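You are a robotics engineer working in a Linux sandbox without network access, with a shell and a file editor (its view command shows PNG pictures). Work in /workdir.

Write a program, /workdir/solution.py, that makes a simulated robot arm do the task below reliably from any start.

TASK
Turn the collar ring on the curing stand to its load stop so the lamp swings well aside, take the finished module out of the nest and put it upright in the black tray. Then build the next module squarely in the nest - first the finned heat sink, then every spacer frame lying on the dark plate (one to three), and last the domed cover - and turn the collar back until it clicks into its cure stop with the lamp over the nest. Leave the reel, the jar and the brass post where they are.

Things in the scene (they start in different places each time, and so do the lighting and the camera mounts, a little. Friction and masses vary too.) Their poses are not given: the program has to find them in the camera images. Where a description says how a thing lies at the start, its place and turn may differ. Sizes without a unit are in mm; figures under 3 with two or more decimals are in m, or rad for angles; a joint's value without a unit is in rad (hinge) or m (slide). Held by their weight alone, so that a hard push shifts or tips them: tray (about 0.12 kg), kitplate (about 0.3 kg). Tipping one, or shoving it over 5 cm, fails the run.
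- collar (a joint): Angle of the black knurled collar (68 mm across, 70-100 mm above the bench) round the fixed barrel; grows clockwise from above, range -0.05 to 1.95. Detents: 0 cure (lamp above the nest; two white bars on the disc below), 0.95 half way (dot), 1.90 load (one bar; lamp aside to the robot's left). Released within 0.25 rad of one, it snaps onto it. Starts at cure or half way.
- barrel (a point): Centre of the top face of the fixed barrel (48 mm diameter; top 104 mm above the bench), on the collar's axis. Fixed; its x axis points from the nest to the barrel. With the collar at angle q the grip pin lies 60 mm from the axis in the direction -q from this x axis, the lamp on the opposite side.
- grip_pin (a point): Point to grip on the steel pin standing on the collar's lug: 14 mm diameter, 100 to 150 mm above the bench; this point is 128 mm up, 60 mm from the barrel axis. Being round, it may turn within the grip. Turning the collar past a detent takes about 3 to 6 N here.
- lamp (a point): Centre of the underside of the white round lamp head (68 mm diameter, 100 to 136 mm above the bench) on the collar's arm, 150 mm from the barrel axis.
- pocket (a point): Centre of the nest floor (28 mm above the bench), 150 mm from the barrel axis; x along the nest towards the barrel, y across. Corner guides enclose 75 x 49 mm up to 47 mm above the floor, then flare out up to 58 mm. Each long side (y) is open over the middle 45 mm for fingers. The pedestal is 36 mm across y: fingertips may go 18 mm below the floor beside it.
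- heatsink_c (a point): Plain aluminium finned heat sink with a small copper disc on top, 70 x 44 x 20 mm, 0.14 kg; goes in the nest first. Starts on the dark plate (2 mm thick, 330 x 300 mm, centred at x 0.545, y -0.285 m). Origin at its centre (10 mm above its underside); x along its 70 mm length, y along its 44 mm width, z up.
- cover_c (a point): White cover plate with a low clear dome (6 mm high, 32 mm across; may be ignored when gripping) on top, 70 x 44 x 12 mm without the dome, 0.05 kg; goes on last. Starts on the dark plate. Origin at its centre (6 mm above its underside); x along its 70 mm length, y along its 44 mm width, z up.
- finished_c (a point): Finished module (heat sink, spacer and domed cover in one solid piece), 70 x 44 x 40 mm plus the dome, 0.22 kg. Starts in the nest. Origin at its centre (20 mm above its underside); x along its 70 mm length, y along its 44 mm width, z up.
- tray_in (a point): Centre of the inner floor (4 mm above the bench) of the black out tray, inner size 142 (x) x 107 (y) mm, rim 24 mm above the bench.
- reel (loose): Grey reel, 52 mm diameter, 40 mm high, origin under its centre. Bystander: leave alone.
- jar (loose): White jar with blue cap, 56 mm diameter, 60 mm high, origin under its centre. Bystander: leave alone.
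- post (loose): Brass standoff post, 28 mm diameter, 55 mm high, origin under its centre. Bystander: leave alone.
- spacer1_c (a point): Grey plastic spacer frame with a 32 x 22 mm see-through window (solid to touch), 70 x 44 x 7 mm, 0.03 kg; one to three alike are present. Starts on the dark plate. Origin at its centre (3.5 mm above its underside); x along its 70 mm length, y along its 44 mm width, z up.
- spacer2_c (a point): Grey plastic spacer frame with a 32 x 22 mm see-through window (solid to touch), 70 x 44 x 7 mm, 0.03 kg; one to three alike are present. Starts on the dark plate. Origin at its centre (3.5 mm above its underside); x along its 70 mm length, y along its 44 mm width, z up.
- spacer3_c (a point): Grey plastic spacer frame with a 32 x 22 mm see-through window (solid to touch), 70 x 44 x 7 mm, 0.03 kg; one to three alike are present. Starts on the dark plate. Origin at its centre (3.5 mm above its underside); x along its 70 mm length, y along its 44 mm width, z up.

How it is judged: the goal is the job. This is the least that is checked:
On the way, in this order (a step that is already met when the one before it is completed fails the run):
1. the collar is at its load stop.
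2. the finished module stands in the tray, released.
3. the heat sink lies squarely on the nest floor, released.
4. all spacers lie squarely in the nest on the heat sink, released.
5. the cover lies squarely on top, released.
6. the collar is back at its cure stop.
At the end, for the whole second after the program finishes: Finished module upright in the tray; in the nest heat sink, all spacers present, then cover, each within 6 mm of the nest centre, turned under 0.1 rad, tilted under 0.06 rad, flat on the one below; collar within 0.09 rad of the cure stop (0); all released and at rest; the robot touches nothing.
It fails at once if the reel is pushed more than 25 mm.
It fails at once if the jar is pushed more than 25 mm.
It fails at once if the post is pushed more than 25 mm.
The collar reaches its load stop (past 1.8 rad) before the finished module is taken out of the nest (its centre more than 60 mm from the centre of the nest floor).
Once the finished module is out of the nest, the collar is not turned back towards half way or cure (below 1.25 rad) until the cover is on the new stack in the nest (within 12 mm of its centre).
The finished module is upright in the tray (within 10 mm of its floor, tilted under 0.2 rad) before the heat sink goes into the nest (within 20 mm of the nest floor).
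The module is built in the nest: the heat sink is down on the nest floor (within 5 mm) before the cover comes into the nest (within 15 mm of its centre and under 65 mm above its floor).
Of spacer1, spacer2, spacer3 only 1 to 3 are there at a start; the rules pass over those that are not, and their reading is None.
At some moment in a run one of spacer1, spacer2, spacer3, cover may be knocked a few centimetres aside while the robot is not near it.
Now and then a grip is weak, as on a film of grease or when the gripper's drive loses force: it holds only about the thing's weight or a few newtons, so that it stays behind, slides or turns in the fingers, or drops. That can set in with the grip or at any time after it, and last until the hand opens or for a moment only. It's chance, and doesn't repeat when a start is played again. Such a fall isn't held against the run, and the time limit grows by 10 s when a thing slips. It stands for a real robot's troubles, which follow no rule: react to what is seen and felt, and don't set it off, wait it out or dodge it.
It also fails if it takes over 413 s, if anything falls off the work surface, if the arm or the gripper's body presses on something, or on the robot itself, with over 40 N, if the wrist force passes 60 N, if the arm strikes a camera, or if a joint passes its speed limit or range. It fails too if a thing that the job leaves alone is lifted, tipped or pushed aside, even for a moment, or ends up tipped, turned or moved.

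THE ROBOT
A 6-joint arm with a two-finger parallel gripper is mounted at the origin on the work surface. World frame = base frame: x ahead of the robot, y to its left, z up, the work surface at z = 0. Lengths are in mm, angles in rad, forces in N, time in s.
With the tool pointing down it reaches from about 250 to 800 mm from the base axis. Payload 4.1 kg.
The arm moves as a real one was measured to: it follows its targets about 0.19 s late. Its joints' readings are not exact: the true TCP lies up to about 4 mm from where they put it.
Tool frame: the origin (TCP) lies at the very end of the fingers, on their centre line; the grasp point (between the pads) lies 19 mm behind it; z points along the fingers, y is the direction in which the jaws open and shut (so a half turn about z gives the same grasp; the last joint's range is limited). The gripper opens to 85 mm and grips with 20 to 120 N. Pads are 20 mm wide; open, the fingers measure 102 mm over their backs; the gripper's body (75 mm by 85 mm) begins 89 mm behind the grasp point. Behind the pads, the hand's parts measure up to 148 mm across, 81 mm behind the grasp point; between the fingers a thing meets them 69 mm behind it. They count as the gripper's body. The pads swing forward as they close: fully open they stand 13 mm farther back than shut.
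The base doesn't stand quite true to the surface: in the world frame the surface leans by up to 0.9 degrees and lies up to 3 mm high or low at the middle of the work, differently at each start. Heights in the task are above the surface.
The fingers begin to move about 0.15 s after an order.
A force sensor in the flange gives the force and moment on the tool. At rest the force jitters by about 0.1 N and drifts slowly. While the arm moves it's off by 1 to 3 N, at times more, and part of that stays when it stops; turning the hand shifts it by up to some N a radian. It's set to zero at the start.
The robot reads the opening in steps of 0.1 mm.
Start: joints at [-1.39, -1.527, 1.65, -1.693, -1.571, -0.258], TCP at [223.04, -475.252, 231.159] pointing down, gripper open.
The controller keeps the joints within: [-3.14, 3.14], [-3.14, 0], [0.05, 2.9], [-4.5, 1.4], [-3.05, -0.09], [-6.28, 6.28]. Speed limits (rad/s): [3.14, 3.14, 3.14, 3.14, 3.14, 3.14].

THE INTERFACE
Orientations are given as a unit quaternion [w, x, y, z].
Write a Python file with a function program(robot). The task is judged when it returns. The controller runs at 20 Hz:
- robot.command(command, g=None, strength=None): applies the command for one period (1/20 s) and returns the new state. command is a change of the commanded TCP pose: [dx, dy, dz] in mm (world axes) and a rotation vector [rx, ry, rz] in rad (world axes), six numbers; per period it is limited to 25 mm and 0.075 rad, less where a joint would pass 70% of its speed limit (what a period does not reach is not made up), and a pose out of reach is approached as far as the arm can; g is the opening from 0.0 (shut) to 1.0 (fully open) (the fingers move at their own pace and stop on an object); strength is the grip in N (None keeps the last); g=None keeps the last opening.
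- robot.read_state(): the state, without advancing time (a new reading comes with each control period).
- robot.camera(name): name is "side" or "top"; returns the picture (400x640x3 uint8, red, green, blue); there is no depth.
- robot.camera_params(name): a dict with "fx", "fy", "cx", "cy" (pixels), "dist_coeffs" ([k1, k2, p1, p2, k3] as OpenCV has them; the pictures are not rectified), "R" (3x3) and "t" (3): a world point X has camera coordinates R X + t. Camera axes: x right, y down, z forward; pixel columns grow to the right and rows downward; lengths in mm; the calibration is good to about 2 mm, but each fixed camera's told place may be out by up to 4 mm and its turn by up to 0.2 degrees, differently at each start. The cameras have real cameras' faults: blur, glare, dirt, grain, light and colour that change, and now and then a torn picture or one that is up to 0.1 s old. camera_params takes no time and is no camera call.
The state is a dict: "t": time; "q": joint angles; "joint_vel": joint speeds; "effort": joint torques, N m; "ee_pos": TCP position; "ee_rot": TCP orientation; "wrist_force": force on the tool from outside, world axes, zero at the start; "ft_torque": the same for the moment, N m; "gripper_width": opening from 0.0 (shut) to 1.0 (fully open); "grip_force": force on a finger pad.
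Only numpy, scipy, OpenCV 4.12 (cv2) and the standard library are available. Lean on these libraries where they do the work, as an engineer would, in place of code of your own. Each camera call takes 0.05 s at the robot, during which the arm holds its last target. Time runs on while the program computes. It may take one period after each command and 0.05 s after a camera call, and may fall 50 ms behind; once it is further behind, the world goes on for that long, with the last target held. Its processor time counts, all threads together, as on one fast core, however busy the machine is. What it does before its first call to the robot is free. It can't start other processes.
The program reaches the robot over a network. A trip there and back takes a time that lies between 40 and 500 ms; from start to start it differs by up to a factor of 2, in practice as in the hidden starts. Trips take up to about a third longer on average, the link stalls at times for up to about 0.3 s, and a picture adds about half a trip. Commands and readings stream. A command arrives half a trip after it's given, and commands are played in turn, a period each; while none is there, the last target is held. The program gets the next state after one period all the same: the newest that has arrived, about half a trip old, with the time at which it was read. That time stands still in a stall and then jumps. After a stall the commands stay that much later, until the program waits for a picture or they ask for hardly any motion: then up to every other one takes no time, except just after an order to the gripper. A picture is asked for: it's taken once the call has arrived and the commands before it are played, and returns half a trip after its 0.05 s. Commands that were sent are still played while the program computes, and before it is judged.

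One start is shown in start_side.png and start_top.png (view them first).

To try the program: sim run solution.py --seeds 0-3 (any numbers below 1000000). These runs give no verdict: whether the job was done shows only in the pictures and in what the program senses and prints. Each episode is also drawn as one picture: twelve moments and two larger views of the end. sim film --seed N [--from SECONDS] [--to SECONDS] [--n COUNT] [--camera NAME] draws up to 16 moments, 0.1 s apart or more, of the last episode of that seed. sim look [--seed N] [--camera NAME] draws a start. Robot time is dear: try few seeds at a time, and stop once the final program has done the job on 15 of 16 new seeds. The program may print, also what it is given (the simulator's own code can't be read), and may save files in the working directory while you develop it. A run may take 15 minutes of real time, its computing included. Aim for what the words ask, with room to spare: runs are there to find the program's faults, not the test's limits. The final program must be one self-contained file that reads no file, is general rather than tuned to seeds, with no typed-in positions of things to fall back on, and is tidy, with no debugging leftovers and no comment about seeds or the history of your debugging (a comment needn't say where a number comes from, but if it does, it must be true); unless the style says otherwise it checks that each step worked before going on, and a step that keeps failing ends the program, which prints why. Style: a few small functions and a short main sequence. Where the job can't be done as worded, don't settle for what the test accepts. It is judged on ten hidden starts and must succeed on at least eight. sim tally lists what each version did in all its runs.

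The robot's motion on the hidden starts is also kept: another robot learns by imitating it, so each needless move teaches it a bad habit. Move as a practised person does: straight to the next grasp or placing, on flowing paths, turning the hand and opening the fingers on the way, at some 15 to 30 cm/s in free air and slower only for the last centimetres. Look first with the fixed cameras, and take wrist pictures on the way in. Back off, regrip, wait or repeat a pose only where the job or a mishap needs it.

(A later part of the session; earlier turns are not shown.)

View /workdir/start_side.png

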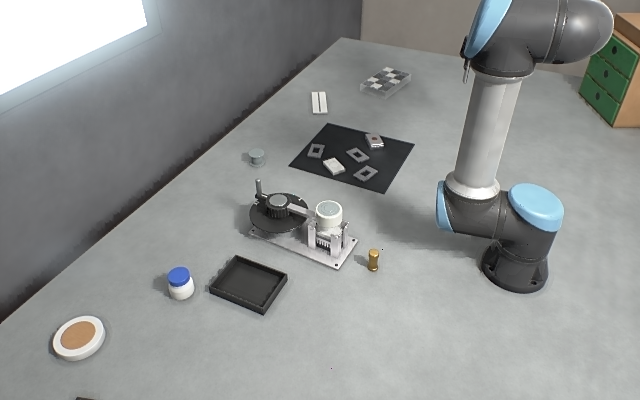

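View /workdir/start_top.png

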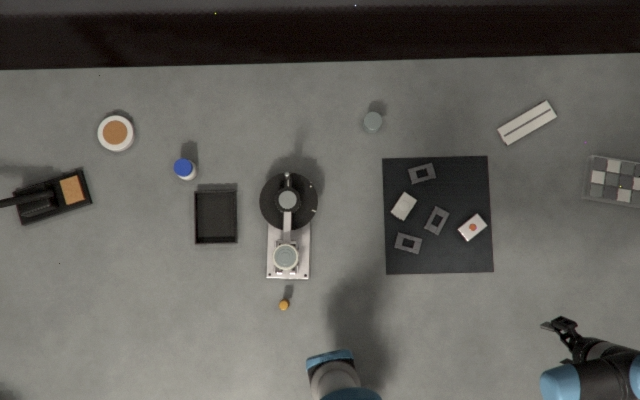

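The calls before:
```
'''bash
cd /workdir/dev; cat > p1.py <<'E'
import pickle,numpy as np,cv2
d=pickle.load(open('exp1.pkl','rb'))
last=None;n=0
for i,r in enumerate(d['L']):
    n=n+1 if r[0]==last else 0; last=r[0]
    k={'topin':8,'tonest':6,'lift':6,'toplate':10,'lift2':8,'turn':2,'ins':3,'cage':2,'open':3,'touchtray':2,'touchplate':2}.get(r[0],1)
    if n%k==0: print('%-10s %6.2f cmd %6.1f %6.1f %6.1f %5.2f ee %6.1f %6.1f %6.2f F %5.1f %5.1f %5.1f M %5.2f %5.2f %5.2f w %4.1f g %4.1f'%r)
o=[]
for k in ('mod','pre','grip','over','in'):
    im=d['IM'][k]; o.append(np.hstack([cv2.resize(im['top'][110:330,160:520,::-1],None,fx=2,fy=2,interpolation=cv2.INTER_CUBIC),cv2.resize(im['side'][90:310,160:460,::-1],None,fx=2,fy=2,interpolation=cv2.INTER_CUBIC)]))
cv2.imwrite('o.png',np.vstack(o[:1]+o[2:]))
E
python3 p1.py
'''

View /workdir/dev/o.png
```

```text
topin        1.27 cmd  225.0 -472.2  237.5 -1.13 ee  224.4 -472.9 237.56 F  -0.2   0.0  -0.2 M -0.01 -0.00  0.01 w 85.0 g  0.0
topin        1.76 cmd  268.3 -422.3  233.4 -1.12 ee  225.5 -471.7 237.43 F  -0.2  -2.0   0.6 M -0.09  0.06 -0.02 w 80.4 g  0.0
topin        2.14 cmd  333.3 -347.5  227.2 -1.11 ee  260.6 -432.0 234.17 F   0.1  -1.2  -0.8 M -0.00 -0.00 -0.01 w 45.1 g  0.0
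topin        2.58 cmd  398.3 -272.6  221.0 -1.10 ee  326.4 -356.6 227.95 F  -1.9  -1.2   1.1 M -0.03  0.02 -0.01 w 45.1 g  0.0
topin        2.98 cmd  463.3 -197.7  214.8 -1.09 ee  391.0 -282.3 221.79 F  -1.6  -0.6  -0.1 M -0.02  0.02  0.01 w 45.1 g  0.0
topin        3.34 cmd  528.3 -122.9  208.6 -1.08 ee  450.4 -213.8 216.16 F  -0.4  -0.1   0.2 M -0.03  0.02 -0.00 w 45.1 g  0.0
topin        3.77 cmd  593.3  -48.0  202.4 -1.07 ee  520.8 -132.8 209.58 F  -0.4  -0.3  -0.6 M -0.05  0.01 -0.01 w 45.1 g  0.0
topin        4.17 cmd  618.9  -18.5  152.6 -1.06 ee  585.8  -58.0 202.98 F  -0.5  -1.6   1.3 M -0.03  0.01 -0.01 w 45.1 g  0.0
topin        4.57 cmd  618.9  -18.5  120.0 -1.06 ee  617.8  -20.0 159.45 F  -0.5   0.7   1.1 M  0.00  0.00 -0.00 w 45.1 g  0.0
cage         4.62 cmd  618.9  -18.5  120.0 -1.06 ee  618.3  -19.4 154.02 F  -0.3   0.4  -0.4 M  0.01 -0.03  0.01 w 45.1 g  0.0
cage         4.72 cmd  618.9  -18.5  120.0 -1.06 ee  618.8  -18.8 142.75 F   0.5  -0.4   1.2 M -0.02 -0.01  0.00 w 45.1 g  0.0
cage         4.81 cmd  618.9  -18.5  120.0 -1.06 ee  618.9  -18.6 134.48 F  -0.4   1.2   1.2 M -0.01 -0.02  0.02 w 45.1 g  0.0
cage         4.92 cmd  618.9  -18.5  120.0 -1.06 ee  618.8  -18.5 126.06 F  -0.4  -0.9  -0.2 M -0.03 -0.01 -0.00 w 45.1 g  0.0
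cage         5.00 cmd  618.9  -18.5  120.0 -1.06 ee  618.9  -18.5 122.71 F  -0.1   0.2   1.1 M -0.02 -0.01  0.00 w 44.5 g  0.0
cage         5.12 cmd  618.9  -18.5  120.0 -1.06 ee  618.9  -18.5 120.74 F  -0.1   0.5   1.1 M -0.01  0.01  0.00 w 26.6 g  0.0
cage         5.22 cmd  618.9  -18.5  120.0 -1.06 ee  618.9  -18.5 120.28 F  -0.6   0.3   0.6 M -0.02  0.01  0.00 w 20.1 g  0.0
cage         5.33 cmd  618.9  -18.5  120.0 -1.06 ee  618.9  -18.5 120.09 F  -1.1   0.1   0.6 M -0.04  0.03  0.01 w 20.1 g  0.0
turn         5.37 cmd  618.7  -18.6  120.0 -1.06 ee  618.9  -18.5 120.06 F  -0.9  -0.1   0.6 M -0.04  0.04 -0.00 w 20.1 g  0.0
turn         5.47 cmd  617.0  -19.5  120.0 -1.10 ee  618.9  -18.5 120.02 F  -0.5   0.1   0.6 M -0.03  0.03 -0.01 w 20.1 g  0.0
turn         5.57 cmd  613.6  -21.1  120.0 -1.16 ee  618.9  -18.5 120.01 F  -0.7   0.1   0.5 M -0.04  0.05  0.00 w 20.1 g  0.0
turn         5.64 cmd  608.5  -23.0  120.0 -1.25 ee  618.9  -18.5 119.99 F  -0.3  -0.1   0.2 M -0.01 -0.00 -0.01 w 20.1 g  0.0
turn         5.71 cmd  603.2  -24.6  120.0 -1.34 ee  618.7  -18.7 119.99 F   0.2   0.1   0.6 M -0.01 -0.02 -0.00 w 20.1 g  0.0
turn         5.84 cmd  597.7  -25.6  120.0 -1.44 ee  616.9  -19.5 119.98 F  -0.3  -0.3   0.6 M -0.01 -0.03 -0.00 w 20.1 g  0.0
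turn         5.97 cmd  592.1  -26.1  120.0 -1.53 ee  612.7  -21.3 120.01 F   6.1   1.6  -2.8 M  0.52 -1.64 -0.02 w 20.1 g  2.8
turn         6.06 cmd  586.5  -26.0  120.0 -1.62 ee  609.1  -22.8 120.03 F   3.4  -0.5  -3.2 M -0.37 -0.98 -0.03 w 20.1 g  1.4
turn         6.14 cmd  581.0  -25.5  120.0 -1.72 ee  605.2  -24.1 120.06 F   3.5  -2.2  -2.6 M -0.56 -1.27 -0.03 w 20.1 g  1.9
turn         6.27 cmd  575.5  -24.4  120.0 -1.81 ee  598.7  -25.6 120.10 F   5.2  -3.3  -0.9 M -0.91 -1.42 -0.04 w 20.1 g  2.2
turn         6.36 cmd  570.9  -23.1  120.0 -1.89 ee  593.8  -26.2 120.14 F   3.9  -3.1  -0.4 M -1.00 -1.20 -0.04 w 20.1 g  2.0
turn         6.46 cmd  568.3  -22.2  120.0 -1.93 ee  588.3  -26.2 120.18 F   3.3  -3.8  -0.6 M -0.77 -0.72 -0.04 w 20.1 g  1.2
turn         6.55 cmd  567.4  -21.8  120.0 -1.95 ee  583.6  -25.8 120.14 F   1.5  -1.9   0.4 M -0.34 -0.32 -0.02 w 20.1 g  0.5
turn         6.65 cmd  567.4  -21.8  120.0 -1.95 ee  578.2  -24.8 120.04 F   1.6  -0.9   1.2 M -0.05 -0.02  0.01 w 20.1 g  0.0
turn         6.76 cmd  567.4  -21.8  120.0 -1.95 ee  573.2  -23.6 120.04 F   0.6  -3.0   0.1 M -0.07  0.02 -0.00 w 20.1 g  0.0
turn         6.87 cmd  567.4  -21.8  120.0 -1.95 ee  569.7  -22.5 119.99 F  -3.3  -0.1   2.7 M  0.23  0.89  0.01 w 20.1 g  1.5
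turn         6.97 cmd  567.4  -21.8  120.0 -1.95 ee  568.4  -22.1 120.05 F  -0.3  -2.0   0.7 M -0.06  0.02 -0.01 w 20.1 g  0.0
turn         7.08 cmd  567.4  -21.8  120.0 -1.95 ee  567.7  -21.9 120.02 F   0.4  -1.8   0.2 M  0.02  0.06  0.00 w 20.1 g  0.1
open         7.12 cmd  567.4  -21.8  120.0 -1.95 ee  567.6  -21.9 120.01 F   0.5  -1.9   0.4 M -0.03  0.03 -0.01 w 20.1 g  0.1
open         7.26 cmd  567.4  -21.8  120.0 -1.95 ee  567.4  -21.8 120.00 F   0.1  -1.6   0.5 M -0.04  0.01  0.01 w 20.1 g  0.1
open         7.40 cmd  567.4  -21.8  120.0 -1.95 ee  567.4  -21.8 119.99 F   0.5  -1.3   0.6 M -0.02  0.02 -0.00 w 20.1 g  0.1
open         7.58 cmd  567.4  -21.8  120.0 -1.95 ee  567.4  -21.8 119.98 F   0.4  -1.5   0.6 M -0.06  0.00 -0.00 w 34.6 g  0.0
tonest       7.62 cmd  567.4  -21.8  120.9 -1.95 ee  567.4  -21.8 119.99 F   0.8  -1.5   0.5 M -0.05 -0.01  0.01 w 42.0 g  0.0
tonest       7.89 cmd  567.1  -21.7  161.3 -1.95 ee  567.4  -21.8 120.01 F   0.5  -1.5   0.7 M -0.06 -0.01  0.02 w 45.1 g  0.0
tonest       8.16 cmd  545.5   -9.4  182.4 -2.18 ee  567.3  -21.8 132.30 F  -0.2  -1.4  -1.9 M -0.04  0.00  0.01 w 64.0 g  0.0
tonest       8.53 cmd  513.7    8.7  178.7 -2.50 ee  555.9  -15.2 178.69 F   0.4  -1.6   0.7 M -0.10 -0.03  0.01 w 64.0 g  0.0
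tonest       8.82 cmd  482.0   26.9  174.9 -2.83 ee  528.7    0.3 180.31 F  -0.2  -2.6   0.5 M -0.09 -0.01 -0.01 w 64.0 g  0.0
tonest       9.12 cmd  450.3   44.9  168.8 -3.15 ee  498.6   17.5 176.98 F   0.2  -3.6  -1.1 M -0.11  0.01  0.01 w 64.0 g  0.0
tonest       9.43 cmd  440.5   50.5  125.7 -3.25 ee  466.0   36.1 173.02 F  -1.6  -3.3  -0.3 M -0.09  0.03  0.01 w 64.0 g  0.0
tonest       9.70 cmd  440.5   50.5   95.8 -3.25 ee  444.6   48.4 147.83 F  -2.1  -2.8   0.3 M -0.07  0.10  0.03 w 64.0 g  0.0
tonest      10.02 cmd  440.5   50.5   65.8 -3.25 ee  440.9   50.3 111.62 F  -1.6  -2.1   0.1 M -0.10  0.04  0.02 w 64.0 g  0.0
tonest      10.32 cmd  440.5   50.5   48.0 -3.25 ee  440.8   50.4  81.46 F  -2.4  -3.1  -0.6 M -0.10  0.06  0.03 w 64.0 g  0.0
tonest      10.62 cmd  440.5   50.5   48.0 -3.25 ee  440.5   50.5  54.09 F  -1.7  -3.2   0.9 M -0.09  0.05  0.01 w 64.0 g  0.0
close       10.72 cmd  440.5   50.5   48.0 -3.25 ee  440.5   50.5  50.37 F  -2.7  -3.2   0.2 M -0.10  0.06  0.02 w 64.0 g  0.0
close       10.77 cmd  440.5   50.5   48.0 -3.25 ee  440.5   50.5  49.40 F  -2.0  -3.5   0.5 M -0.10  0.06  0.03 w 64.0 g  0.0
close       10.82 cmd  440.5   50.5   48.0 -3.25 ee  440.5   50.5  48.83 F  -2.5  -2.8   0.4 M -0.09  0.06  0.02 w 64.0 g  0.0
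close       10.87 cmd  440.5   50.5   48.0 -3.25 ee  440.5   50.5  48.50 F  -2.1  -3.2   0.4 M -0.09  0.07  0.02 w 64.0 g  0.0
close       10.91 cmd  440.5   50.5   48.0 -3.25 ee  440.5   50.5  48.32 F  -2.0  -2.8   0.6 M -0.08  0.06  0.01 w 64.0 g  0.0
close       10.93 cmd  440.5   50.5   48.0 -3.25 ee  440.5   50.5  48.24 F  -1.6  -2.8   0.9 M -0.09  0.05  0.03 w 64.0 g  0.0
close       10.98 cmd  440.5   50.5   48.0 -3.25 ee  440.5   50.5  48.15 F  -1.8  -2.6   0.7 M -0.08  0.06  0.01 w 64.0 g  0.0
close       11.02 cmd  440.5   50.5   48.0 -3.25 ee  440.5   50.5  48.09 F  -1.6  -2.4   0.2 M -0.09  0.04  0.02 w 64.0 g  0.0
close       11.07 cmd  440.5   50.5   48.0 -3.25 ee  440.5   50.5  48.06 F  -1.7  -2.5   0.3 M -0.07  0.04  0.02 w 61.5 g  0.0
close       11.17 cmd  440.5   50.5   48.0 -3.25 ee  440.5   50.5  48.01 F  -1.9  -2.4   1.0 M -0.12  0.06  0.01 w 47.0 g  0.3
close       11.22 cmd  440.5   50.5   48.0 -3.25 ee  440.9   50.3  48.37 F  -3.8  -3.3   7.5 M -0.16  0.36 -0.01 w 41.9 g 33.2
close       11.28 cmd  440.5   50.5   48.0 -3.25 ee  440.9   50.3  48.35 F  -2.3  -3.4   5.7 M -0.19  0.14  0.02 w 41.9 g 32.9
close       11.32 cmd  440.5   50.5   48.0 -3.25 ee  440.9   50.4  48.34 F  -2.4  -3.6   5.6 M -0.19  0.14  0.01 w 41.9 g 32.9
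close       11.37 cmd  440.5   50.5   48.0 -3.25 ee  440.9   50.4  48.36 F  -2.4  -3.6   5.5 M -0.19  0.14  0.01 w 41.9 g 32.9
close       11.37 cmd  440.5   50.5   48.0 -3.25 ee  440.9   50.4  48.36 F  -2.4  -3.6   5.5 M -0.19  0.14  0.01 w 41.9 g 32.9
close       11.37 cmd  440.5   50.5   48.0 -3.25 ee  440.9   50.4  48.36 F  -2.4  -3.6   5.5 M -0.19  0.14  0.01 w 41.9 g 32.9
close       11.37 cmd  440.5   50.5   48.0 -3.25 ee  440.9   50.4  48.36 F  -2.4  -3.6   5.5 M -0.19  0.14  0.01 w 41.9 g 32.9
close       11.37 cmd  440.5   50.5   48.0 -3.25 ee  440.9   50.4  48.36 F  -2.4  -3.6   5.5 M -0.19  0.14  0.01 w 41.9 g 32.9
close       11.37 cmd  440.5   50.5   48.0 -3.25 ee  440.9   50.4  48.36 F  -2.4  -3.6   5.5 M -0.19  0.14  0.01 w 41.9 g 32.9
close       11.68 cmd  440.5   50.5   48.0 -3.25 ee  440.9   50.4  48.36 F  -2.1  -3.7   5.7 M -0.18  0.14 -0.01 w 41.9 g 32.9
close       11.72 cmd  440.5   50.5   48.0 -3.25 ee  440.9   50.4  48.35 F  -2.4  -3.9   5.2 M -0.17  0.14  0.01 w 41.9 g 32.9
close       11.78 cmd  440.5   50.5   48.0 -3.25 ee  440.9   50.4  48.35 F  -2.3  -3.3   5.8 M -0.17  0.13 -0.00 w 41.9 g 32.9
close       11.82 cmd  440.5   50.5   48.0 -3.25 ee  440.9   50.4  48.34 F  -2.0  -3.5   5.5 M -0.18  0.11  0.01 w 41.9 g 32.9
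close       11.85 cmd  440.5   50.5   48.0 -3.25 ee  440.9   50.4  48.34 F  -2.2  -4.0   5.6 M -0.14  0.11  0.01 w 41.9 g 32.9
close       11.90 cmd  440.5   50.5   48.0 -3.25 ee  440.9   50.4  48.35 F  -2.2  -3.0   5.6 M -0.17  0.11  0.00 w 41.9 g 32.9
lift        12.76 cmd  440.5   50.5   48.9 -3.25 ee  440.9   50.4  48.35 F  -2.2  -3.4   5.7 M -0.15  0.13 -0.01 w 41.9 g 32.9
lift        13.06 cmd  440.5   50.5   75.5 -3.25 ee  440.5   50.4  48.53 F  -2.0  -3.6  -2.4 M -0.25  0.07  0.01 w 41.9 g 32.1
lift        13.37 cmd  440.7   51.7  105.0 -3.25 ee  440.5   50.4  66.14 F  -1.7  -5.2  -2.8 M -0.45  0.06 -0.01 w 41.9 g 32.1
lift        13.66 cmd  442.6   64.2  126.7 -3.18 ee  440.6   50.5  92.72 F  -2.6  -7.3  -4.1 M -1.25  0.16 -0.09 w 41.9 g 32.1
lift        13.97 cmd  445.8   86.2  130.0 -3.06 ee  441.8   58.2 118.82 F  -1.0  -3.1  -3.1 M -0.12  0.02  0.02 w 41.9 g 32.2
lift        14.26 cmd  452.6  133.1  130.0 -2.81 ee  444.2   75.2 128.83 F  -2.9  -4.5  -1.6 M -0.16  0.06  0.03 w 41.9 g 32.2
lift        14.52 cmd  460.0  183.3  130.0 -2.54 ee  448.5  104.2 129.79 F  -1.9  -3.2  -3.3 M -0.12  0.02  0.01 w 41.9 g 32.2
lift        14.86 cmd  467.3  233.6  130.0 -2.27 ee  456.6  158.5 129.89 F   0.5  -2.5  -0.8 M -0.11  0.03  0.01 w 41.9 g 32.2
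lift        15.14 cmd  474.6  283.8  130.0 -2.00 ee  463.3  204.3 129.90 F   0.2  -2.4  -2.3 M -0.08 -0.00 -0.01 w 41.9 g 32.2
lift        15.46 cmd  481.8  333.0  122.8 -1.73 ee  471.1  257.2 129.93 F   0.5  -1.0  -2.7 M -0.07 -0.00 -0.02 w 41.9 g 32.2
lift        15.75 cmd  483.2  342.0   81.3 -1.68 ee  478.3  306.0 129.53 F   1.3  -3.1  -2.7 M -0.03 -0.00 -0.01 w 41.9 g 32.2
lift        16.07 cmd  483.2  342.0   51.6 -1.68 ee  482.7  339.0  98.11 F  -0.8  -1.0  -1.9 M  0.03 -0.01 -0.01 w 41.9 g 32.2
touchtray   16.33 cmd  483.2  342.0   34.0 -1.68 ee  483.1  341.8  69.51 F  -0.2  -1.8  -2.6 M -0.05 -0.01 -0.00 w 41.9 g 32.2
touchtray   16.47 cmd  483.2  342.0   34.0 -1.68 ee  483.1  341.9  56.20 F   0.1  -1.7  -0.7 M -0.04 -0.02 -0.01 w 41.9 g 32.2
touchtray   16.56 cmd  483.2  342.0   34.0 -1.68 ee  483.1  341.9  47.31 F   0.7  -1.2  -1.4 M -0.05 -0.02 -0.00 w 41.9 g 32.2
touchtray   16.67 cmd  483.2  342.0   34.0 -1.68 ee  482.9  341.9  39.34 F   1.1  -0.8  -2.5 M -0.03 -0.02 -0.00 w 41.9 g 32.2
touchtray   16.75 cmd  483.2  342.0   34.0 -1.68 ee  482.9  341.9  36.21 F   0.5  -1.1  -2.9 M -0.03 -0.01  0.00 w 41.9 g 32.2
touchtray   16.86 cmd  483.2  342.0   33.8 -1.68 ee  482.9  341.9  34.57 F   0.5  -1.6  -2.3 M -0.05 -0.02 -0.00 w 41.9 g 32.2
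touchtray   16.97 cmd  483.2  342.0   33.2 -1.68 ee  483.0  341.9  34.04 F   0.2  -1.5  -2.0 M -0.04 -0.01 -0.01 w 41.9 g 32.2
touchtray   17.06 cmd  483.2  342.0   32.8 -1.68 ee  483.0  341.9  33.87 F   0.6  -1.7  -2.4 M -0.05 -0.01 -0.01 w 41.9 g 32.2
touchtray   17.16 cmd  483.2  342.0   32.2 -1.68 ee  483.0  341.9  33.76 F   0.4  -1.8  -2.0 M -0.05 -0.01 -0.00 w 41.9 g 32.2
touchtray   17.27 cmd  483.2  342.0   31.8 -1.68 ee  483.0  341.9  33.43 F   0.7  -1.3  -2.2 M -0.05 -0.01 -0.01 w 41.9 g 32.2
touchtray   17.36 cmd  483.2  342.0   31.2 -1.68 ee  483.0  341.9  33.08 F  -0.0  -1.4  -2.0 M -0.04 -0.01 -0.01 w 41.9 g 32.2
touchtray   17.46 cmd  483.2  342.0   30.8 -1.68 ee  483.0  341.9  32.62 F   0.2  -1.4  -2.5 M -0.05 -0.02  0.00 w 41.9 g 32.2
touchtray   17.56 cmd  483.2  342.0   30.2 -1.68 ee  483.0  341.9  32.15 F   0.2  -1.1  -2.4 M -0.04 -0.01  0.00 w 41.9 g 32.2
touchtray   17.64 cmd  483.2  342.0   29.8 -1.68 ee  483.0  341.9  31.76 F   1.0  -1.0  -1.9 M -0.04 -0.02  0.00 w 41.9 g 32.2
touchtray   17.77 cmd  483.2  342.0   29.2 -1.68 ee  483.0  341.9  31.15 F   0.4  -1.1  -2.2 M -0.04 -0.00 -0.00 w 41.9 g 32.2
touchtray   17.85 cmd  483.2  342.0   28.8 -1.68 ee  483.0  341.9  30.73 F   0.0  -0.7  -2.8 M -0.03 -0.02 -0.01 w 41.9 g 32.2
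touchtray   17.96 cmd  483.2  342.0   28.2 -1.68 ee  483.0  341.9  30.21 F   0.3  -0.8  -2.0 M -0.03 -0.00 -0.01 w 41.9 g 32.2
touchtray   18.06 cmd  483.2  342.0   27.8 -1.68 ee  483.0  341.9  29.73 F  -0.0  -0.9  -1.8 M -0.03 -0.01 -0.02 w 41.9 g 32.2
touchtray   18.17 cmd  483.2  342.0   27.2 -1.68 ee  483.0  341.9  29.18 F  -0.0  -0.8  -1.8 M -0.05 -0.00 -0.00 w 41.9 g 32.2
touchtray   18.26 cmd  483.2  342.0   26.8 -1.68 ee  483.0  341.9  28.74 F   0.1  -1.1  -1.7 M -0.06 -0.00 -0.00 w 41.9 g 32.2
touchtray   18.36 cmd  483.2  342.0   26.2 -1.68 ee  483.0  341.9  28.23 F  -0.2  -1.5  -1.6 M -0.06 -0.00 -0.02 w 41.9 g 32.2
touchtray   18.46 cmd  483.2  342.0   25.8 -1.68 ee  483.0  341.9  27.72 F  -0.3  -1.7  -2.3 M -0.05 -0.02 -0.01 w 41.9 g 32.2
touchtray   18.56 cmd  483.2  342.0   25.2 -1.68 ee  483.0  341.9  27.23 F  -0.1  -1.3  -1.9 M -0.05 -0.01  0.00 w 41.9 g 32.2
touchtray   18.67 cmd  483.2  342.0   24.8 -1.68 ee  483.0  341.9  26.69 F   0.3  -1.6  -1.9 M -0.05 -0.01 -0.01 w 41.9 g 32.2
touchtray   18.76 cmd  483.2  342.0   24.2 -1.68 ee  483.0  341.9  26.24 F  -0.2  -1.3  -0.8 M -0.03  0.02 -0.02 w 41.9 g 32.3
touchtray   18.85 cmd  483.2  342.0   24.0 -1.68 ee  483.2  342.0  26.11 F  -0.9  -1.9   5.5 M -0.28  0.38 -0.02 w 41.9 g 32.8
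touchtray   18.97 cmd  483.2  342.0   24.0 -1.68 ee  483.5  342.1  25.99 F  -2.9  -3.6  11.4 M -0.47  0.75 -0.02 w 41.9 g 33.4
touchtray   19.07 cmd  483.2  342.0   24.0 -1.68 ee  483.7  342.2  25.92 F  -4.0  -3.9  17.0 M -0.68  1.20 -0.01 w 41.9 g 33.9
touchtray   19.13 cmd  483.2  342.0   24.0 -1.68 ee  483.9  342.3  25.87 F  -4.3  -4.5  20.5 M -0.84  1.53 -0.00 w 41.9 g 34.3
touchtray   19.26 cmd  483.2  342.0   24.0 -1.68 ee  484.0  342.4  25.83 F  -5.4  -4.8  24.0 M -0.94  1.83 -0.01 w 42.0 g 34.5
touchtray   19.34 cmd  483.2  342.0   24.0 -1.68 ee  484.1  342.4  25.82 F  -5.4  -4.2  24.9 M -0.95  1.91  0.01 w 42.0 g 34.6
touchtray   19.46 cmd  483.2  342.0   24.0 -1.68 ee  484.1  342.4  25.82 F  -5.5  -4.7  24.6 M -0.96  1.94 -0.01 w 42.0 g 34.6
< truncated lines 120-126 >
...6  1.98  0.01 w 42.0 g 34.7
rel         19.92 cmd  483.2  342.0   24.0 -1.68 ee  483.9  342.3  25.35 F  -0.1  -1.0  -0.4 M -0.08  0.02 -0.02 w 45.5 g  0.0
rel         19.93 cmd  483.2  342.0   24.0 -1.68 ee  483.6  342.2  24.95 F   0.1  -1.4   0.0 M -0.07  0.02 -0.01 w 47.9 g  0.0
rel         19.98 cmd  483.2  342.0   24.0 -1.68 ee  483.2  342.0  24.28 F  -0.4  -1.4   0.4 M -0.06  0.02 -0.01 w 55.4 g  0.0
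rel         20.06 cmd  483.2  342.0   24.0 -1.68 ee  483.2  342.0  24.05 F   0.1  -1.1   0.4 M -0.05 -0.01 -0.02 w 60.0 g  0.0
rel         20.11 cmd  483.2  342.0   24.0 -1.68 ee  483.2  342.0  24.01 F   0.4  -1.2   0.5 M -0.05 -0.00  0.01 w 60.0 g  0.0
toplate     20.16 cmd  483.2  342.0   24.9 -1.68 ee  483.2  342.0  24.01 F   0.2  -1.1   0.6 M -0.04 -0.01 -0.02 w 60.0 g  0.0
toplate     20.65 cmd  483.2  342.0   90.1 -1.68 ee  483.0  341.9  31.19 F   0.1  -1.3  -0.5 M -0.05  0.00 -0.01 w 56.0 g  0.0
toplate     21.15 cmd  478.1  307.3  130.0 -1.87 ee  483.2  340.7  98.59 F   1.2  -1.9  -0.2 M -0.03 -0.03 -0.00 w 56.0 g  0.0
toplate     21.65 cmd  466.0  224.5  130.0 -2.32 ee  477.1  299.1 129.57 F   0.8  -0.5  -0.9 M  0.02  0.00 -0.00 w 56.0 g  0.0
toplate     22.15 cmd  453.7  140.2  130.0 -2.77 ee  465.3  217.0 130.13 F  -0.5  -2.0  -1.2 M -0.07  0.01 -0.01 w 56.0 g  0.0
toplate     22.66 cmd  446.2   50.9  130.0 -3.19 ee  453.5  136.8 130.08 F  -0.3  -3.4  -0.8 M -0.07  0.03 -0.00 w 56.0 g  0.0
toplate     23.16 cmd  502.9  -34.2  130.0 -2.85 ee  451.6   47.1 130.08 F  -2.9  -2.8   0.5 M -0.11  0.12  0.00 w 56.0 g  0.0
toplate     23.62 cmd  561.6 -113.7  130.0 -2.47 ee  501.5  -31.3 130.23 F  -1.1  -2.8   1.1 M -0.08  0.04  0.00 w 56.0 g  0.0
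toplate     24.12 cmd  620.2 -193.3  130.0 -2.09 ee  560.1 -111.0 130.27 F  -0.8  -3.4  -0.5 M -0.07  0.03  0.01 w 56.0 g  0.0
toplate     24.66 cmd  662.7 -250.8   92.7 -1.82 ee  622.7 -195.9 130.30 F  -0.2  -2.6   0.4 M -0.07  0.01  0.01 w 56.0 g  0.0
toplate     25.11 cmd  662.7 -250.8   42.7 -1.82 ee  660.7 -248.2  97.90 F   0.3  -2.3  -0.6 M -0.10 -0.03 -0.01 w 56.0 g  0.0
touchplate  26.41 cmd  662.7 -250.8   10.0 -1.82 ee  662.7 -250.8  10.03 F  -0.5  -1.1   0.4 M -0.05  0.01 -0.00 w 56.0 g  0.0
touchplate  26.52 cmd  662.7 -250.8   10.0 -1.82 ee  662.7 -250.8  10.00 F  -0.2  -1.0   0.1 M -0.04  0.00 -0.00 w 56.0 g  0.0
touchplate  26.60 cmd  662.7 -250.8   10.0 -1.82 ee  662.7 -250.8  10.00 F  -0.1  -1.1   0.3 M -0.04  0.02 -0.01 w 56.0 g  0.0
touchplate  26.68 cmd  662.7 -250.8   10.0 -1.82 ee  662.7 -250.8   9.99 F  -0.1  -1.2   0.2 M -0.04  0.00  0.01 w 56.0 g  0.0
touchplate  26.75 cmd  662.7 -250.8   10.0 -1.82 ee  662.7 -250.8   9.99 F  -0.2  -0.9   0.4 M -0.05  0.01 -0.01 w 56.0 g  0.0
touchplate  26.91 cmd  662.7 -250.8    9.8 -1.82 ee  662.7 -250.8   9.98 F  -0.3  -0.9   0.1 M -0.05  0.00 -0.01 w 56.0 g  0.0
touchplate  27.01 cmd  662.7 -250.8    9.4 -1.82 ee  662.7 -250.8  10.00 F  -0.1  -1.2   0.4 M -0.05  0.01 -0.00 w 56.0 g  0.0
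touchplate  27.08 cmd  662.7 -250.8    9.0 -1.82 ee  662.7 -250.8  10.00 F  -0.4  -1.3   0.5 M -0.05 -0.01  0.00 w 56.0 g  0.0
touchplate  27.22 cmd  662.7 -250.8    8.6 -1.82 ee  662.7 -250.8   9.97 F   0.1  -1.8  -0.1 M -0.06  0.01 -0.01 w 56.0 g  0.0
touchplate  27.32 cmd  662.7 -250.8    8.2 -1.82 ee  662.7 -250.8   9.76 F   0.1  -1.4   0.2 M -0.05  0.00 -0.01 w 56.0 g  0.0
touchplate  27.41 cmd  662.7 -250.8    7.8 -1.82 ee  662.7 -250.8   9.47 F   0.1  -1.7   0.3 M -0.06 -0.01 -0.01 w 56.0 g  0.0
touchplate  27.45 cmd  662.7 -250.8    7.4 -1.82 ee  662.7 -250.8   9.32 F  -0.0  -1.4  -0.1 M -0.07 -0.00  0.00 w 56.0 g  0.0
touchplate  27.62 cmd  662.7 -250.8    7.0 -1.82 ee  662.7 -250.8   8.68 F   0.2  -1.2   0.3 M -0.05  0.01 -0.01 w 56.0 g  0.0
touchplate  27.70 cmd  662.7 -250.8    6.6 -1.82 ee  662.7 -250.8   8.35 F   0.0  -1.8   0.4 M -0.05  0.01 -0.02 w 56.0 g  0.0
touchplate  27.81 cmd  662.7 -250.8    6.2 -1.82 ee  662.7 -250.8   7.92 F   0.3  -1.6   0.5 M -0.07 -0.01 -0.03 w 56.0 g  0.0
touchplate  27.86 cmd  662.7 -250.8    5.8 -1.82 ee  662.7 -250.8   7.70 F   0.4  -2.0   0.7 M -0.07 -0.01 -0.01 w 56.0 g  0.0
touchplate  28.01 cmd  662.7 -250.8    5.4 -1.82 ee  662.7 -250.8   7.16 F   0.7  -2.0   0.2 M -0.07 -0.01 -0.00 w 56.0 g  0.0
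touchplate  28.09 cmd  662.7 -250.8    5.0 -1.82 ee  662.7 -250.8   6.84 F  -0.2  -1.7   0.6 M -0.08  0.00 -0.01 w 56.0 g  0.0
touchplate  28.15 cmd  662.7 -250.8    4.6 -1.82 ee  662.7 -250.8   6.64 F   0.0  -1.8   0.6 M -0.08  0.01 -0.02 w 56.0 g  0.0
touchplate  28.32 cmd  662.7 -250.8    4.2 -1.82 ee  662.7 -250.8   6.03 F   0.3  -1.2   0.6 M -0.06 -0.01 -0.01 w 56.0 g  0.0
touchplate  28.40 cmd  662.7 -250.8    3.8 -1.82 ee  662.7 -250.8   5.72 F  -0.1  -1.5   0.3 M -0.07 -0.01 -0.00 w 56.0 g  0.0
touchplate  28.50 cmd  662.7 -250.8    3.4 -1.82 ee  662.7 -250.8   5.33 F   0.5  -1.7   1.1 M -0.07 -0.01 -0.01 w 56.0 g  0.0
touchplate  28.62 cmd  662.7 -250.8    3.0 -1.82 ee  662.7 -250.8   4.86 F   0.4  -0.6   0.6 M -0.05 -0.01 -0.01 w 56.0 g  0.0
touchplate  28.69 cmd  662.7 -250.8    2.6 -1.82 ee  662.7 -250.8   4.56 F  -0.0  -1.2   0.7 M -0.05 -0.01 -0.00 w 56.0 g  0.0
touchplate  28.82 cmd  662.7 -250.8    2.2 -1.82 ee  662.7 -250.8   4.05 F   0.1  -1.0   0.1 M -0.03  0.01 -0.01 w 56.0 g  0.0
touchplate  28.89 cmd  662.7 -250.8    1.8 -1.82 ee  662.7 -250.8   3.77 F   0.1  -1.1   0.3 M -0.03 -0.00 -0.02 w 56.0 g  0.0
touchplate  29.01 cmd  662.7 -250.8    1.4 -1.82 ee  662.7 -250.8   3.29 F  -0.3  -1.6   0.2 M -0.05  0.01 -0.00 w 56.0 g  0.0
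touchplate  29.09 cmd  662.7 -250.8    1.0 -1.82 ee  662.7 -250.8   2.96 F   0.6  -1.0   0.3 M -0.04 -0.00 -0.01 w 56.0 g  0.0
touchplate  29.21 cmd  662.7 -250.8    0.6 -1.82 ee  662.7 -250.8   2.50 F   0.9  -0.9   0.2 M -0.04 -0.01  0.02 w 56.0 g  0.0
touchplate  29.30 cmd  662.7 -250.8    0.2 -1.82 ee  662.7 -250.8   2.12 F   0.2  -0.9   0.4 M -0.05 -0.01 -0.02 w 56.0 g  0.0
touchplate  29.41 cmd  662.7 -250.8   -0.2 -1.82 ee  662.7 -250.8   1.70 F   0.1  -1.6   0.2 M -0.06 -0.01 -0.02 w 56.0 g  0.0
touchplate  29.52 cmd  662.7 -250.8   -0.6 -1.82 ee  662.7 -250.8   1.25 F   0.7  -0.7   0.5 M -0.05  0.00 -0.00 w 56.0 g  0.0
touchplate  29.62 cmd  662.7 -250.8   -1.0 -1.82 ee  662.7 -250.8   0.85 F   0.3  -1.0   0.4 M -0.05  0.01 -0.00 w 56.0 g  0.0
touchplate  29.72 cmd  662.7 -250.8   -1.4 -1.82 ee  662.7 -250.8   0.45 F  -0.6  -0.8   2.1 M -0.03 -0.05 -0.01 w 56.0 g  1.1
touchplate  29.81 cmd  662.7 -250.8   -1.6 -1.82 ee  662.8 -250.9   0.35 F  -1.9  -0.7   4.8 M  0.10  0.33  0.01 w 56.0 g  2.3
touchplate  29.92 cmd  662.7 -250.8   -1.6 -1.82 ee  662.9 -251.0   0.29 F  -2.5  -0.7   8.5 M  0.22  0.64 -0.06 w 56.0 g  4.2
touchplate  30.02 cmd  662.7 -250.8   -1.6 -1.82 ee  663.1 -251.1   0.22 F  -3.3   0.0  12.0 M  0.39  1.00 -0.10 w 56.0 g  6.0
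touchplate  30.08 cmd  662.7 -250.8   -1.6 -1.82 ee  663.1 -251.1   0.19 F  -3.6   0.1  14.6 M  0.46  1.21 -0.12 w 56.0 g  7.1
touchplate  30.21 cmd  662.7 -250.8   -1.6 -1.82 ee  663.3 -251.2   0.13 F  -4.2   0.4  17.6 M  0.58  1.47 -0.16 w 56.0 g  8.5
touchplate  30.31 cmd  662.7 -250.8   -1.6 -1.82 ee  663.3 -251.2   0.12 F  -5.0   0.9  18.3 M  0.67  1.65 -0.14 w 56.0 g  8.9
touchplate  30.42 cmd  662.7 -250.8   -1.6 -1.82 ee  663.3 -251.2   0.12 F  -4.8   0.7  18.5 M  0.70  1.70 -0.14 w 56.0 g  9.1
touchplate  30.51 cmd  662.7 -250.8   -1.0 -1.82 ee  663.3 -251.3   0.11 F  -4.9   0.9  18.9 M  0.71  1.73 -0.15 w 56.0 g  9.1
touchplate  30.62 cmd  662.7 -250.8    1.5 -1.82 ee  663.3 -251.2   0.10 F  -5.2   1.1  18.7 M  0.70  1.72 -0.14 w 56.0 g  9.1
touchplate  30.70 cmd  662.7 -250.8    3.4 -1.82 ee  663.3 -251.3   0.11 F  -5.1   1.4  19.0 M  0.71  1.72 -0.14 w 56.0 g  9.1
close2      30.75 cmd  662.7 -250.8    3.4 -1.82 ee  663.3 -251.2   0.11 F  -5.1   0.9  18.2 M  0.66  1.64 -0.15 w 56.0 g  8.8
close2      30.81 cmd  662.7 -250.8    3.4 -1.82 ee  663.2 -251.2   0.19 F  -2.6  -0.2  12.8 M  0.32  0.90 -0.08 w 56.0 g  6.2
close2      30.86 cmd  662.7 -250.8    3.4 -1.82 ee  663.2 -251.2   0.31 F   0.7  -2.0   4.8 M -0.26 -0.14  0.00 w 56.0 g  2.1
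close2      30.91 cmd  662.7 -250.8    3.4 -1.82 ee  662.9 -251.0   0.47 F  -0.0  -1.3  -0.0 M -0.04  0.01 -0.01 w 56.0 g  0.0
close2      30.97 cmd  662.7 -250.8    3.4 -1.82 ee  662.7 -250.9   1.03 F  -0.4  -1.6  -0.4 M -0.05  0.01 -0.02 w 56.0 g  0.0
close2      31.02 cmd  662.7 -250.8    3.4 -1.82 ee  662.7 -250.8   1.76 F   0.3  -2.2  -0.2 M -0.06 -0.01 -0.01 w 56.0 g  0.0
close2      31.07 cmd  662.7 -250.8    3.4 -1.82 ee  662.7 -250.9   2.36 F   0.6  -1.4  -0.0 M -0.06  0.01 -0.01 w 56.0 g  0.0
close2      31.10 cmd  662.7 -250.8    3.4 -1.82 ee  662.7 -250.8   2.66 F   0.6  -1.8  -0.8 M -0.05  0.00 -0.01 w 54.7 g  0.0
close2      31.12 cmd  662.7 -250.8    3.4 -1.82 ee  662.7 -250.8   2.83 F   0.5  -1.6  -0.2 M -0.05 -0.00 -0.01 w 51.2 g  0.0
close2      31.18 cmd  662.7 -250.8    3.4 -1.82 ee  662.7 -250.8   3.04 F   1.9  -1.9   0.5 M -0.12 -0.44 -0.00 w 44.0 g  0.6
close2      31.26 cmd  662.7 -250.8    3.4 -1.82 ee  662.9 -251.0   3.58 F   1.1  -1.6   1.9 M -0.12 -0.12 -0.02 w 41.2 g 32.8
close2      31.31 cmd  662.7 -250.8    3.4 -1.82 ee  662.9 -250.9   3.59 F   0.6  -1.5   1.7 M -0.10 -0.10 -0.01 w 41.2 g 32.8
close2      31.36 cmd  662.7 -250.8    3.4 -1.82 ee  662.8 -250.9   3.59 F   1.0  -1.6   1.2 M -0.10 -0.09  0.00 w 41.2 g 32.8
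close2      31.39 cmd  662.7 -250.8    3.4 -1.82 ee  662.8 -250.9   3.59 F   0.8  -1.7   1.7 M -0.12 -0.07 -0.01 w 41.2 g 32.8
close2      31.47 cmd  662.7 -250.8    3.4 -1.82 ee  662.8 -250.9   3.58 F   0.9  -1.8   1.5 M -0.11 -0.10 -0.02 w 41.2 g 32.8
close2      31.52 cmd  662.7 -250.8    3.4 -1.82 ee  662.8 -250.9   3.59 F   0.9  -1.8   1.3 M -0.12 -0.08 -0.01 w 41.2 g 32.7
close2      31.52 cmd  662.7 -250.8    3.4 -1.82 ee  662.8 -250.9   3.59 F   1.0  -1.8   1.2 M -0.12 -0.09  0.00 w 41.2 g 32.7
close2      31.57 cmd  662.7 -250.8    3.4 -1.82 ee  662.8 -250.9   3.59 F   0.6  -1.6   1.4 M -0.10 -0.07 -0.01 w 41.2 g 32.7
close2      31.66 cmd  662.7 -250.8    3.4 -1.82 ee  662.8 -250.9   3.59 F   0.9  -1.9   1.4 M -0.10 -0.09 -0.01 w 41.2 g 32.7
close2      31.72 cmd  662.7 -250.8    3.4 -1.82 ee  662.8 -250.9   3.58 F   0.9  -1.9   1.5 M -0.12 -0.09 -0.01 w 41.2 g 32.7
lift2       32.52 cmd  662.7 -250.8    4.3 -1.82 ee  662.8 -250.9   3.59 F   0.7  -1.7   1.2 M -0.10 -0.09 -0.01 w 41.2 g 32.7
lift2       32.91 cmd  662.7 -250.8   40.8 -1.82 ee  662.6 -250.8   5.17 F  -0.6  -1.6  -1.1 M -0.05  0.01 -0.02 w 41.2 g 32.6
lift2       33.31 cmd  662.7 -250.8   80.5 -1.82 ee  662.7 -250.8  34.28 F   0.8  -2.3  -1.1 M -0.07 -0.01 -0.00 w 41.2 g 32.6
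lift2       33.72 cmd  655.1 -240.6  114.6 -1.87 ee  662.7 -250.8  73.91 F  -0.2  -1.5  -1.1 M -0.05 -0.00  0.00 w 41.2 g 32.6
lift2       34.13 cmd  633.2 -210.9  120.0 -2.01 ee  656.4 -242.3 110.59 F  -0.7  -1.8   1.2 M -0.07  0.01 -0.01 w 41.2 g 32.6
lift2       34.53 cmd  587.3 -148.5  120.0 -2.31 ee  636.1 -214.7 119.75 F  -0.5  -3.7  -0.7 M -0.16 -0.05 -0.01 w 41.2 g 32.6
lift2       34.92 cmd  540.6  -85.2  120.0 -2.61 ee  594.2 -157.4 120.23 F   0.8  -2.0  -0.2 M -0.08  0.01 -0.01 w 41.2 g 32.6
lift2       35.33 cmd  493.9  -21.9  120.0 -2.91 ee  547.5  -94.0 120.24 F  -1.6  -3.0  -0.0 M -0.09  0.04  0.01 w 41.2 g 32.6
lift2       35.69 cmd  447.8   40.6  120.0 -3.21 ee  504.7  -35.9 120.24 F  -1.3  -3.6  -0.7 M -0.11  0.02  0.02 w 41.2 g 32.6
lift2       36.12 cmd  440.5   50.5   95.0 -3.25 ee  454.9   31.7 119.78 F  -3.3  -3.4   2.1 M -0.04  0.11  0.02 w 41.2 g 32.6
ins         37.13 cmd  440.5   50.5   94.8 -3.25 ee  440.5   50.5  94.97 F  -2.0  -3.1  -0.1 M -0.10  0.05  0.02 w 41.2 g 32.6
ins         37.32 cmd  440.5   50.5   93.9 -3.25 ee  440.5   50.5  94.97 F  -2.0  -3.3   0.2 M -0.09  0.05  0.02 w 41.2 g 32.6
ins         37.47 cmd  440.5   50.5   92.7 -3.25 ee  440.5   50.5  94.88 F  -2.6  -3.2   0.0 M -0.10  0.06  0.01 w 41.2 g 32.6
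ins         37.62 cmd  440.5   50.5   91.5 -3.25 ee  440.5   50.5  94.36 F  -1.4  -3.4  -0.4 M -0.10  0.03  0.03 w 41.2 g 32.6
ins         37.76 cmd  440.5   50.5   90.3 -3.25 ee  440.5   50.5  93.71 F  -1.3  -2.9  -0.5 M -0.08  0.05  0.01 w 41.2 g 32.6
ins         37.90 cmd  440.5   50.5   89.1 -3.25 ee  440.5   50.5  92.73 F  -1.7  -3.3  -0.4 M -0.09  0.03  0.03 w 41.2 g 32.6
ins         38.03 cmd  440.5   50.5   87.9 -3.25 ee  440.5   50.5  91.70 F  -1.6  -3.3  -0.0 M -0.10  0.05  0.02 w 41.2 g 32.6
ins         38.19 cmd  440.5   50.5   86.7 -3.25 ee  440.5   50.5  90.44 F  -2.0  -2.7   0.7 M -0.10  0.07  0.03 w 41.2 g 32.6
ins         38.37 cmd  440.5   50.5   85.5 -3.25 ee  440.5   50.5  89.07 F  -2.1  -3.3   0.0 M -0.09  0.07  0.01 w 41.2 g 32.6
ins         38.50 cmd  440.5   50.5   84.3 -3.25 ee  440.5   50.5  87.99 F  -2.6  -3.5  -0.2 M -0.10  0.06  0.03 w 41.2 g 32.6
ins         38.66 cmd  440.5   50.5   83.1 -3.25 ee  440.5   50.5  86.72 F  -1.0  -2.6  -0.1 M -0.09  0.02  0.02 w 41.2 g 32.6
ins         38.82 cmd  440.5   50.5   81.9 -3.25 ee  440.5   50.5  85.46 F  -1.5  -3.3   0.7 M -0.09  0.05  0.03 w 41.2 g 32.6
ins         38.91 cmd  440.5   50.5   80.7 -3.25 ee  440.5   50.5  84.72 F  -1.4  -2.7   0.6 M -0.10  0.04  0.02 w 41.2 g 32.6
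ins         39.11 cmd  440.5   50.5   79.5 -3.25 ee  440.5   50.5  83.12 F  -1.4  -2.7  -0.0 M -0.09  0.03  0.03 w 41.2 g 32.6
ins         39.25 cmd  440.5   50.5   78.3 -3.25 ee  440.5   50.5  82.00 F  -1.7  -3.3   0.2 M -0.11  0.06  0.02 w 41.2 g 32.6
ins         39.42 cmd  440.5   50.5   77.1 -3.25 ee  440.5   50.5  80.66 F  -2.0  -3.1   0.2 M -0.09  0.03  0.03 w 41.2 g 32.6
ins         39.57 cmd  440.5   50.5   75.9 -3.25 ee  440.5   50.5  79.46 F  -2.2  -2.9  -0.2 M -0.08  0.06  0.02 w 41.2 g 32.6
ins         39.70 cmd  440.5   50.5   74.7 -3.25 ee  440.5   50.5  78.40 F  -2.4  -3.7   0.5 M -0.08  0.07  0.02 w 41.2 g 32.6
ins         39.85 cmd  440.5   50.5   73.5 -3.25 ee  440.5   50.5  77.20 F  -2.5  -3.2   0.4 M -0.09  0.07  0.01 w 41.2 g 32.6
ins         39.97 cmd  440.5   50.5   72.3 -3.25 ee  440.5   50.5  76.28 F  -2.5  -3.1   1.1 M -0.08  0.06  0.03 w 41.2 g 32.6
ins         40.17 cmd  440.5   50.5   71.1 -3.25 ee  440.6   50.4  74.74 F  -1.7  -3.8  -0.2 M -0.44  0.09 -0.02 w 41.2 g 32.6
ins         40.29 cmd  440.5   50.5   69.9 -3.25 ee  440.5   50.3  73.69 F  -2.6  -4.2   0.2 M -0.47  0.10 -0.02 w 41.2 g 32.6
ins         40.47 cmd  440.5   50.5   68.7 -3.25 ee  440.5   50.3  72.30 F  -2.6  -4.8   0.3 M -0.48  0.10 -0.02 w 41.2 g 32.6
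ins         40.60 cmd  440.5   50.5   68.0 -3.25 ee  440.5   50.3  71.23 F  -2.3  -4.6  -0.6 M -0.50  0.08 -0.02 w 41.2 g 32.6
ins         40.74 cmd  440.5   50.5   68.0 -3.25 ee  440.5   50.3  70.10 F  -2.2  -4.4   0.6 M -0.50  0.08 -0.02 w 41.2 g 32.6
ins         40.92 cmd  440.5   50.5   68.0 -3.25 ee  440.5   50.3  68.80 F  -2.1  -5.0  -0.1 M -0.51  0.10 -0.02 w 41.2 g 32.6
ins         41.05 cmd  440.5   50.5   68.0 -3.25 ee  440.5   50.3  68.24 F  -2.2  -4.7  -0.1 M -0.50  0.10 -0.02 w 41.2 g 32.6
```

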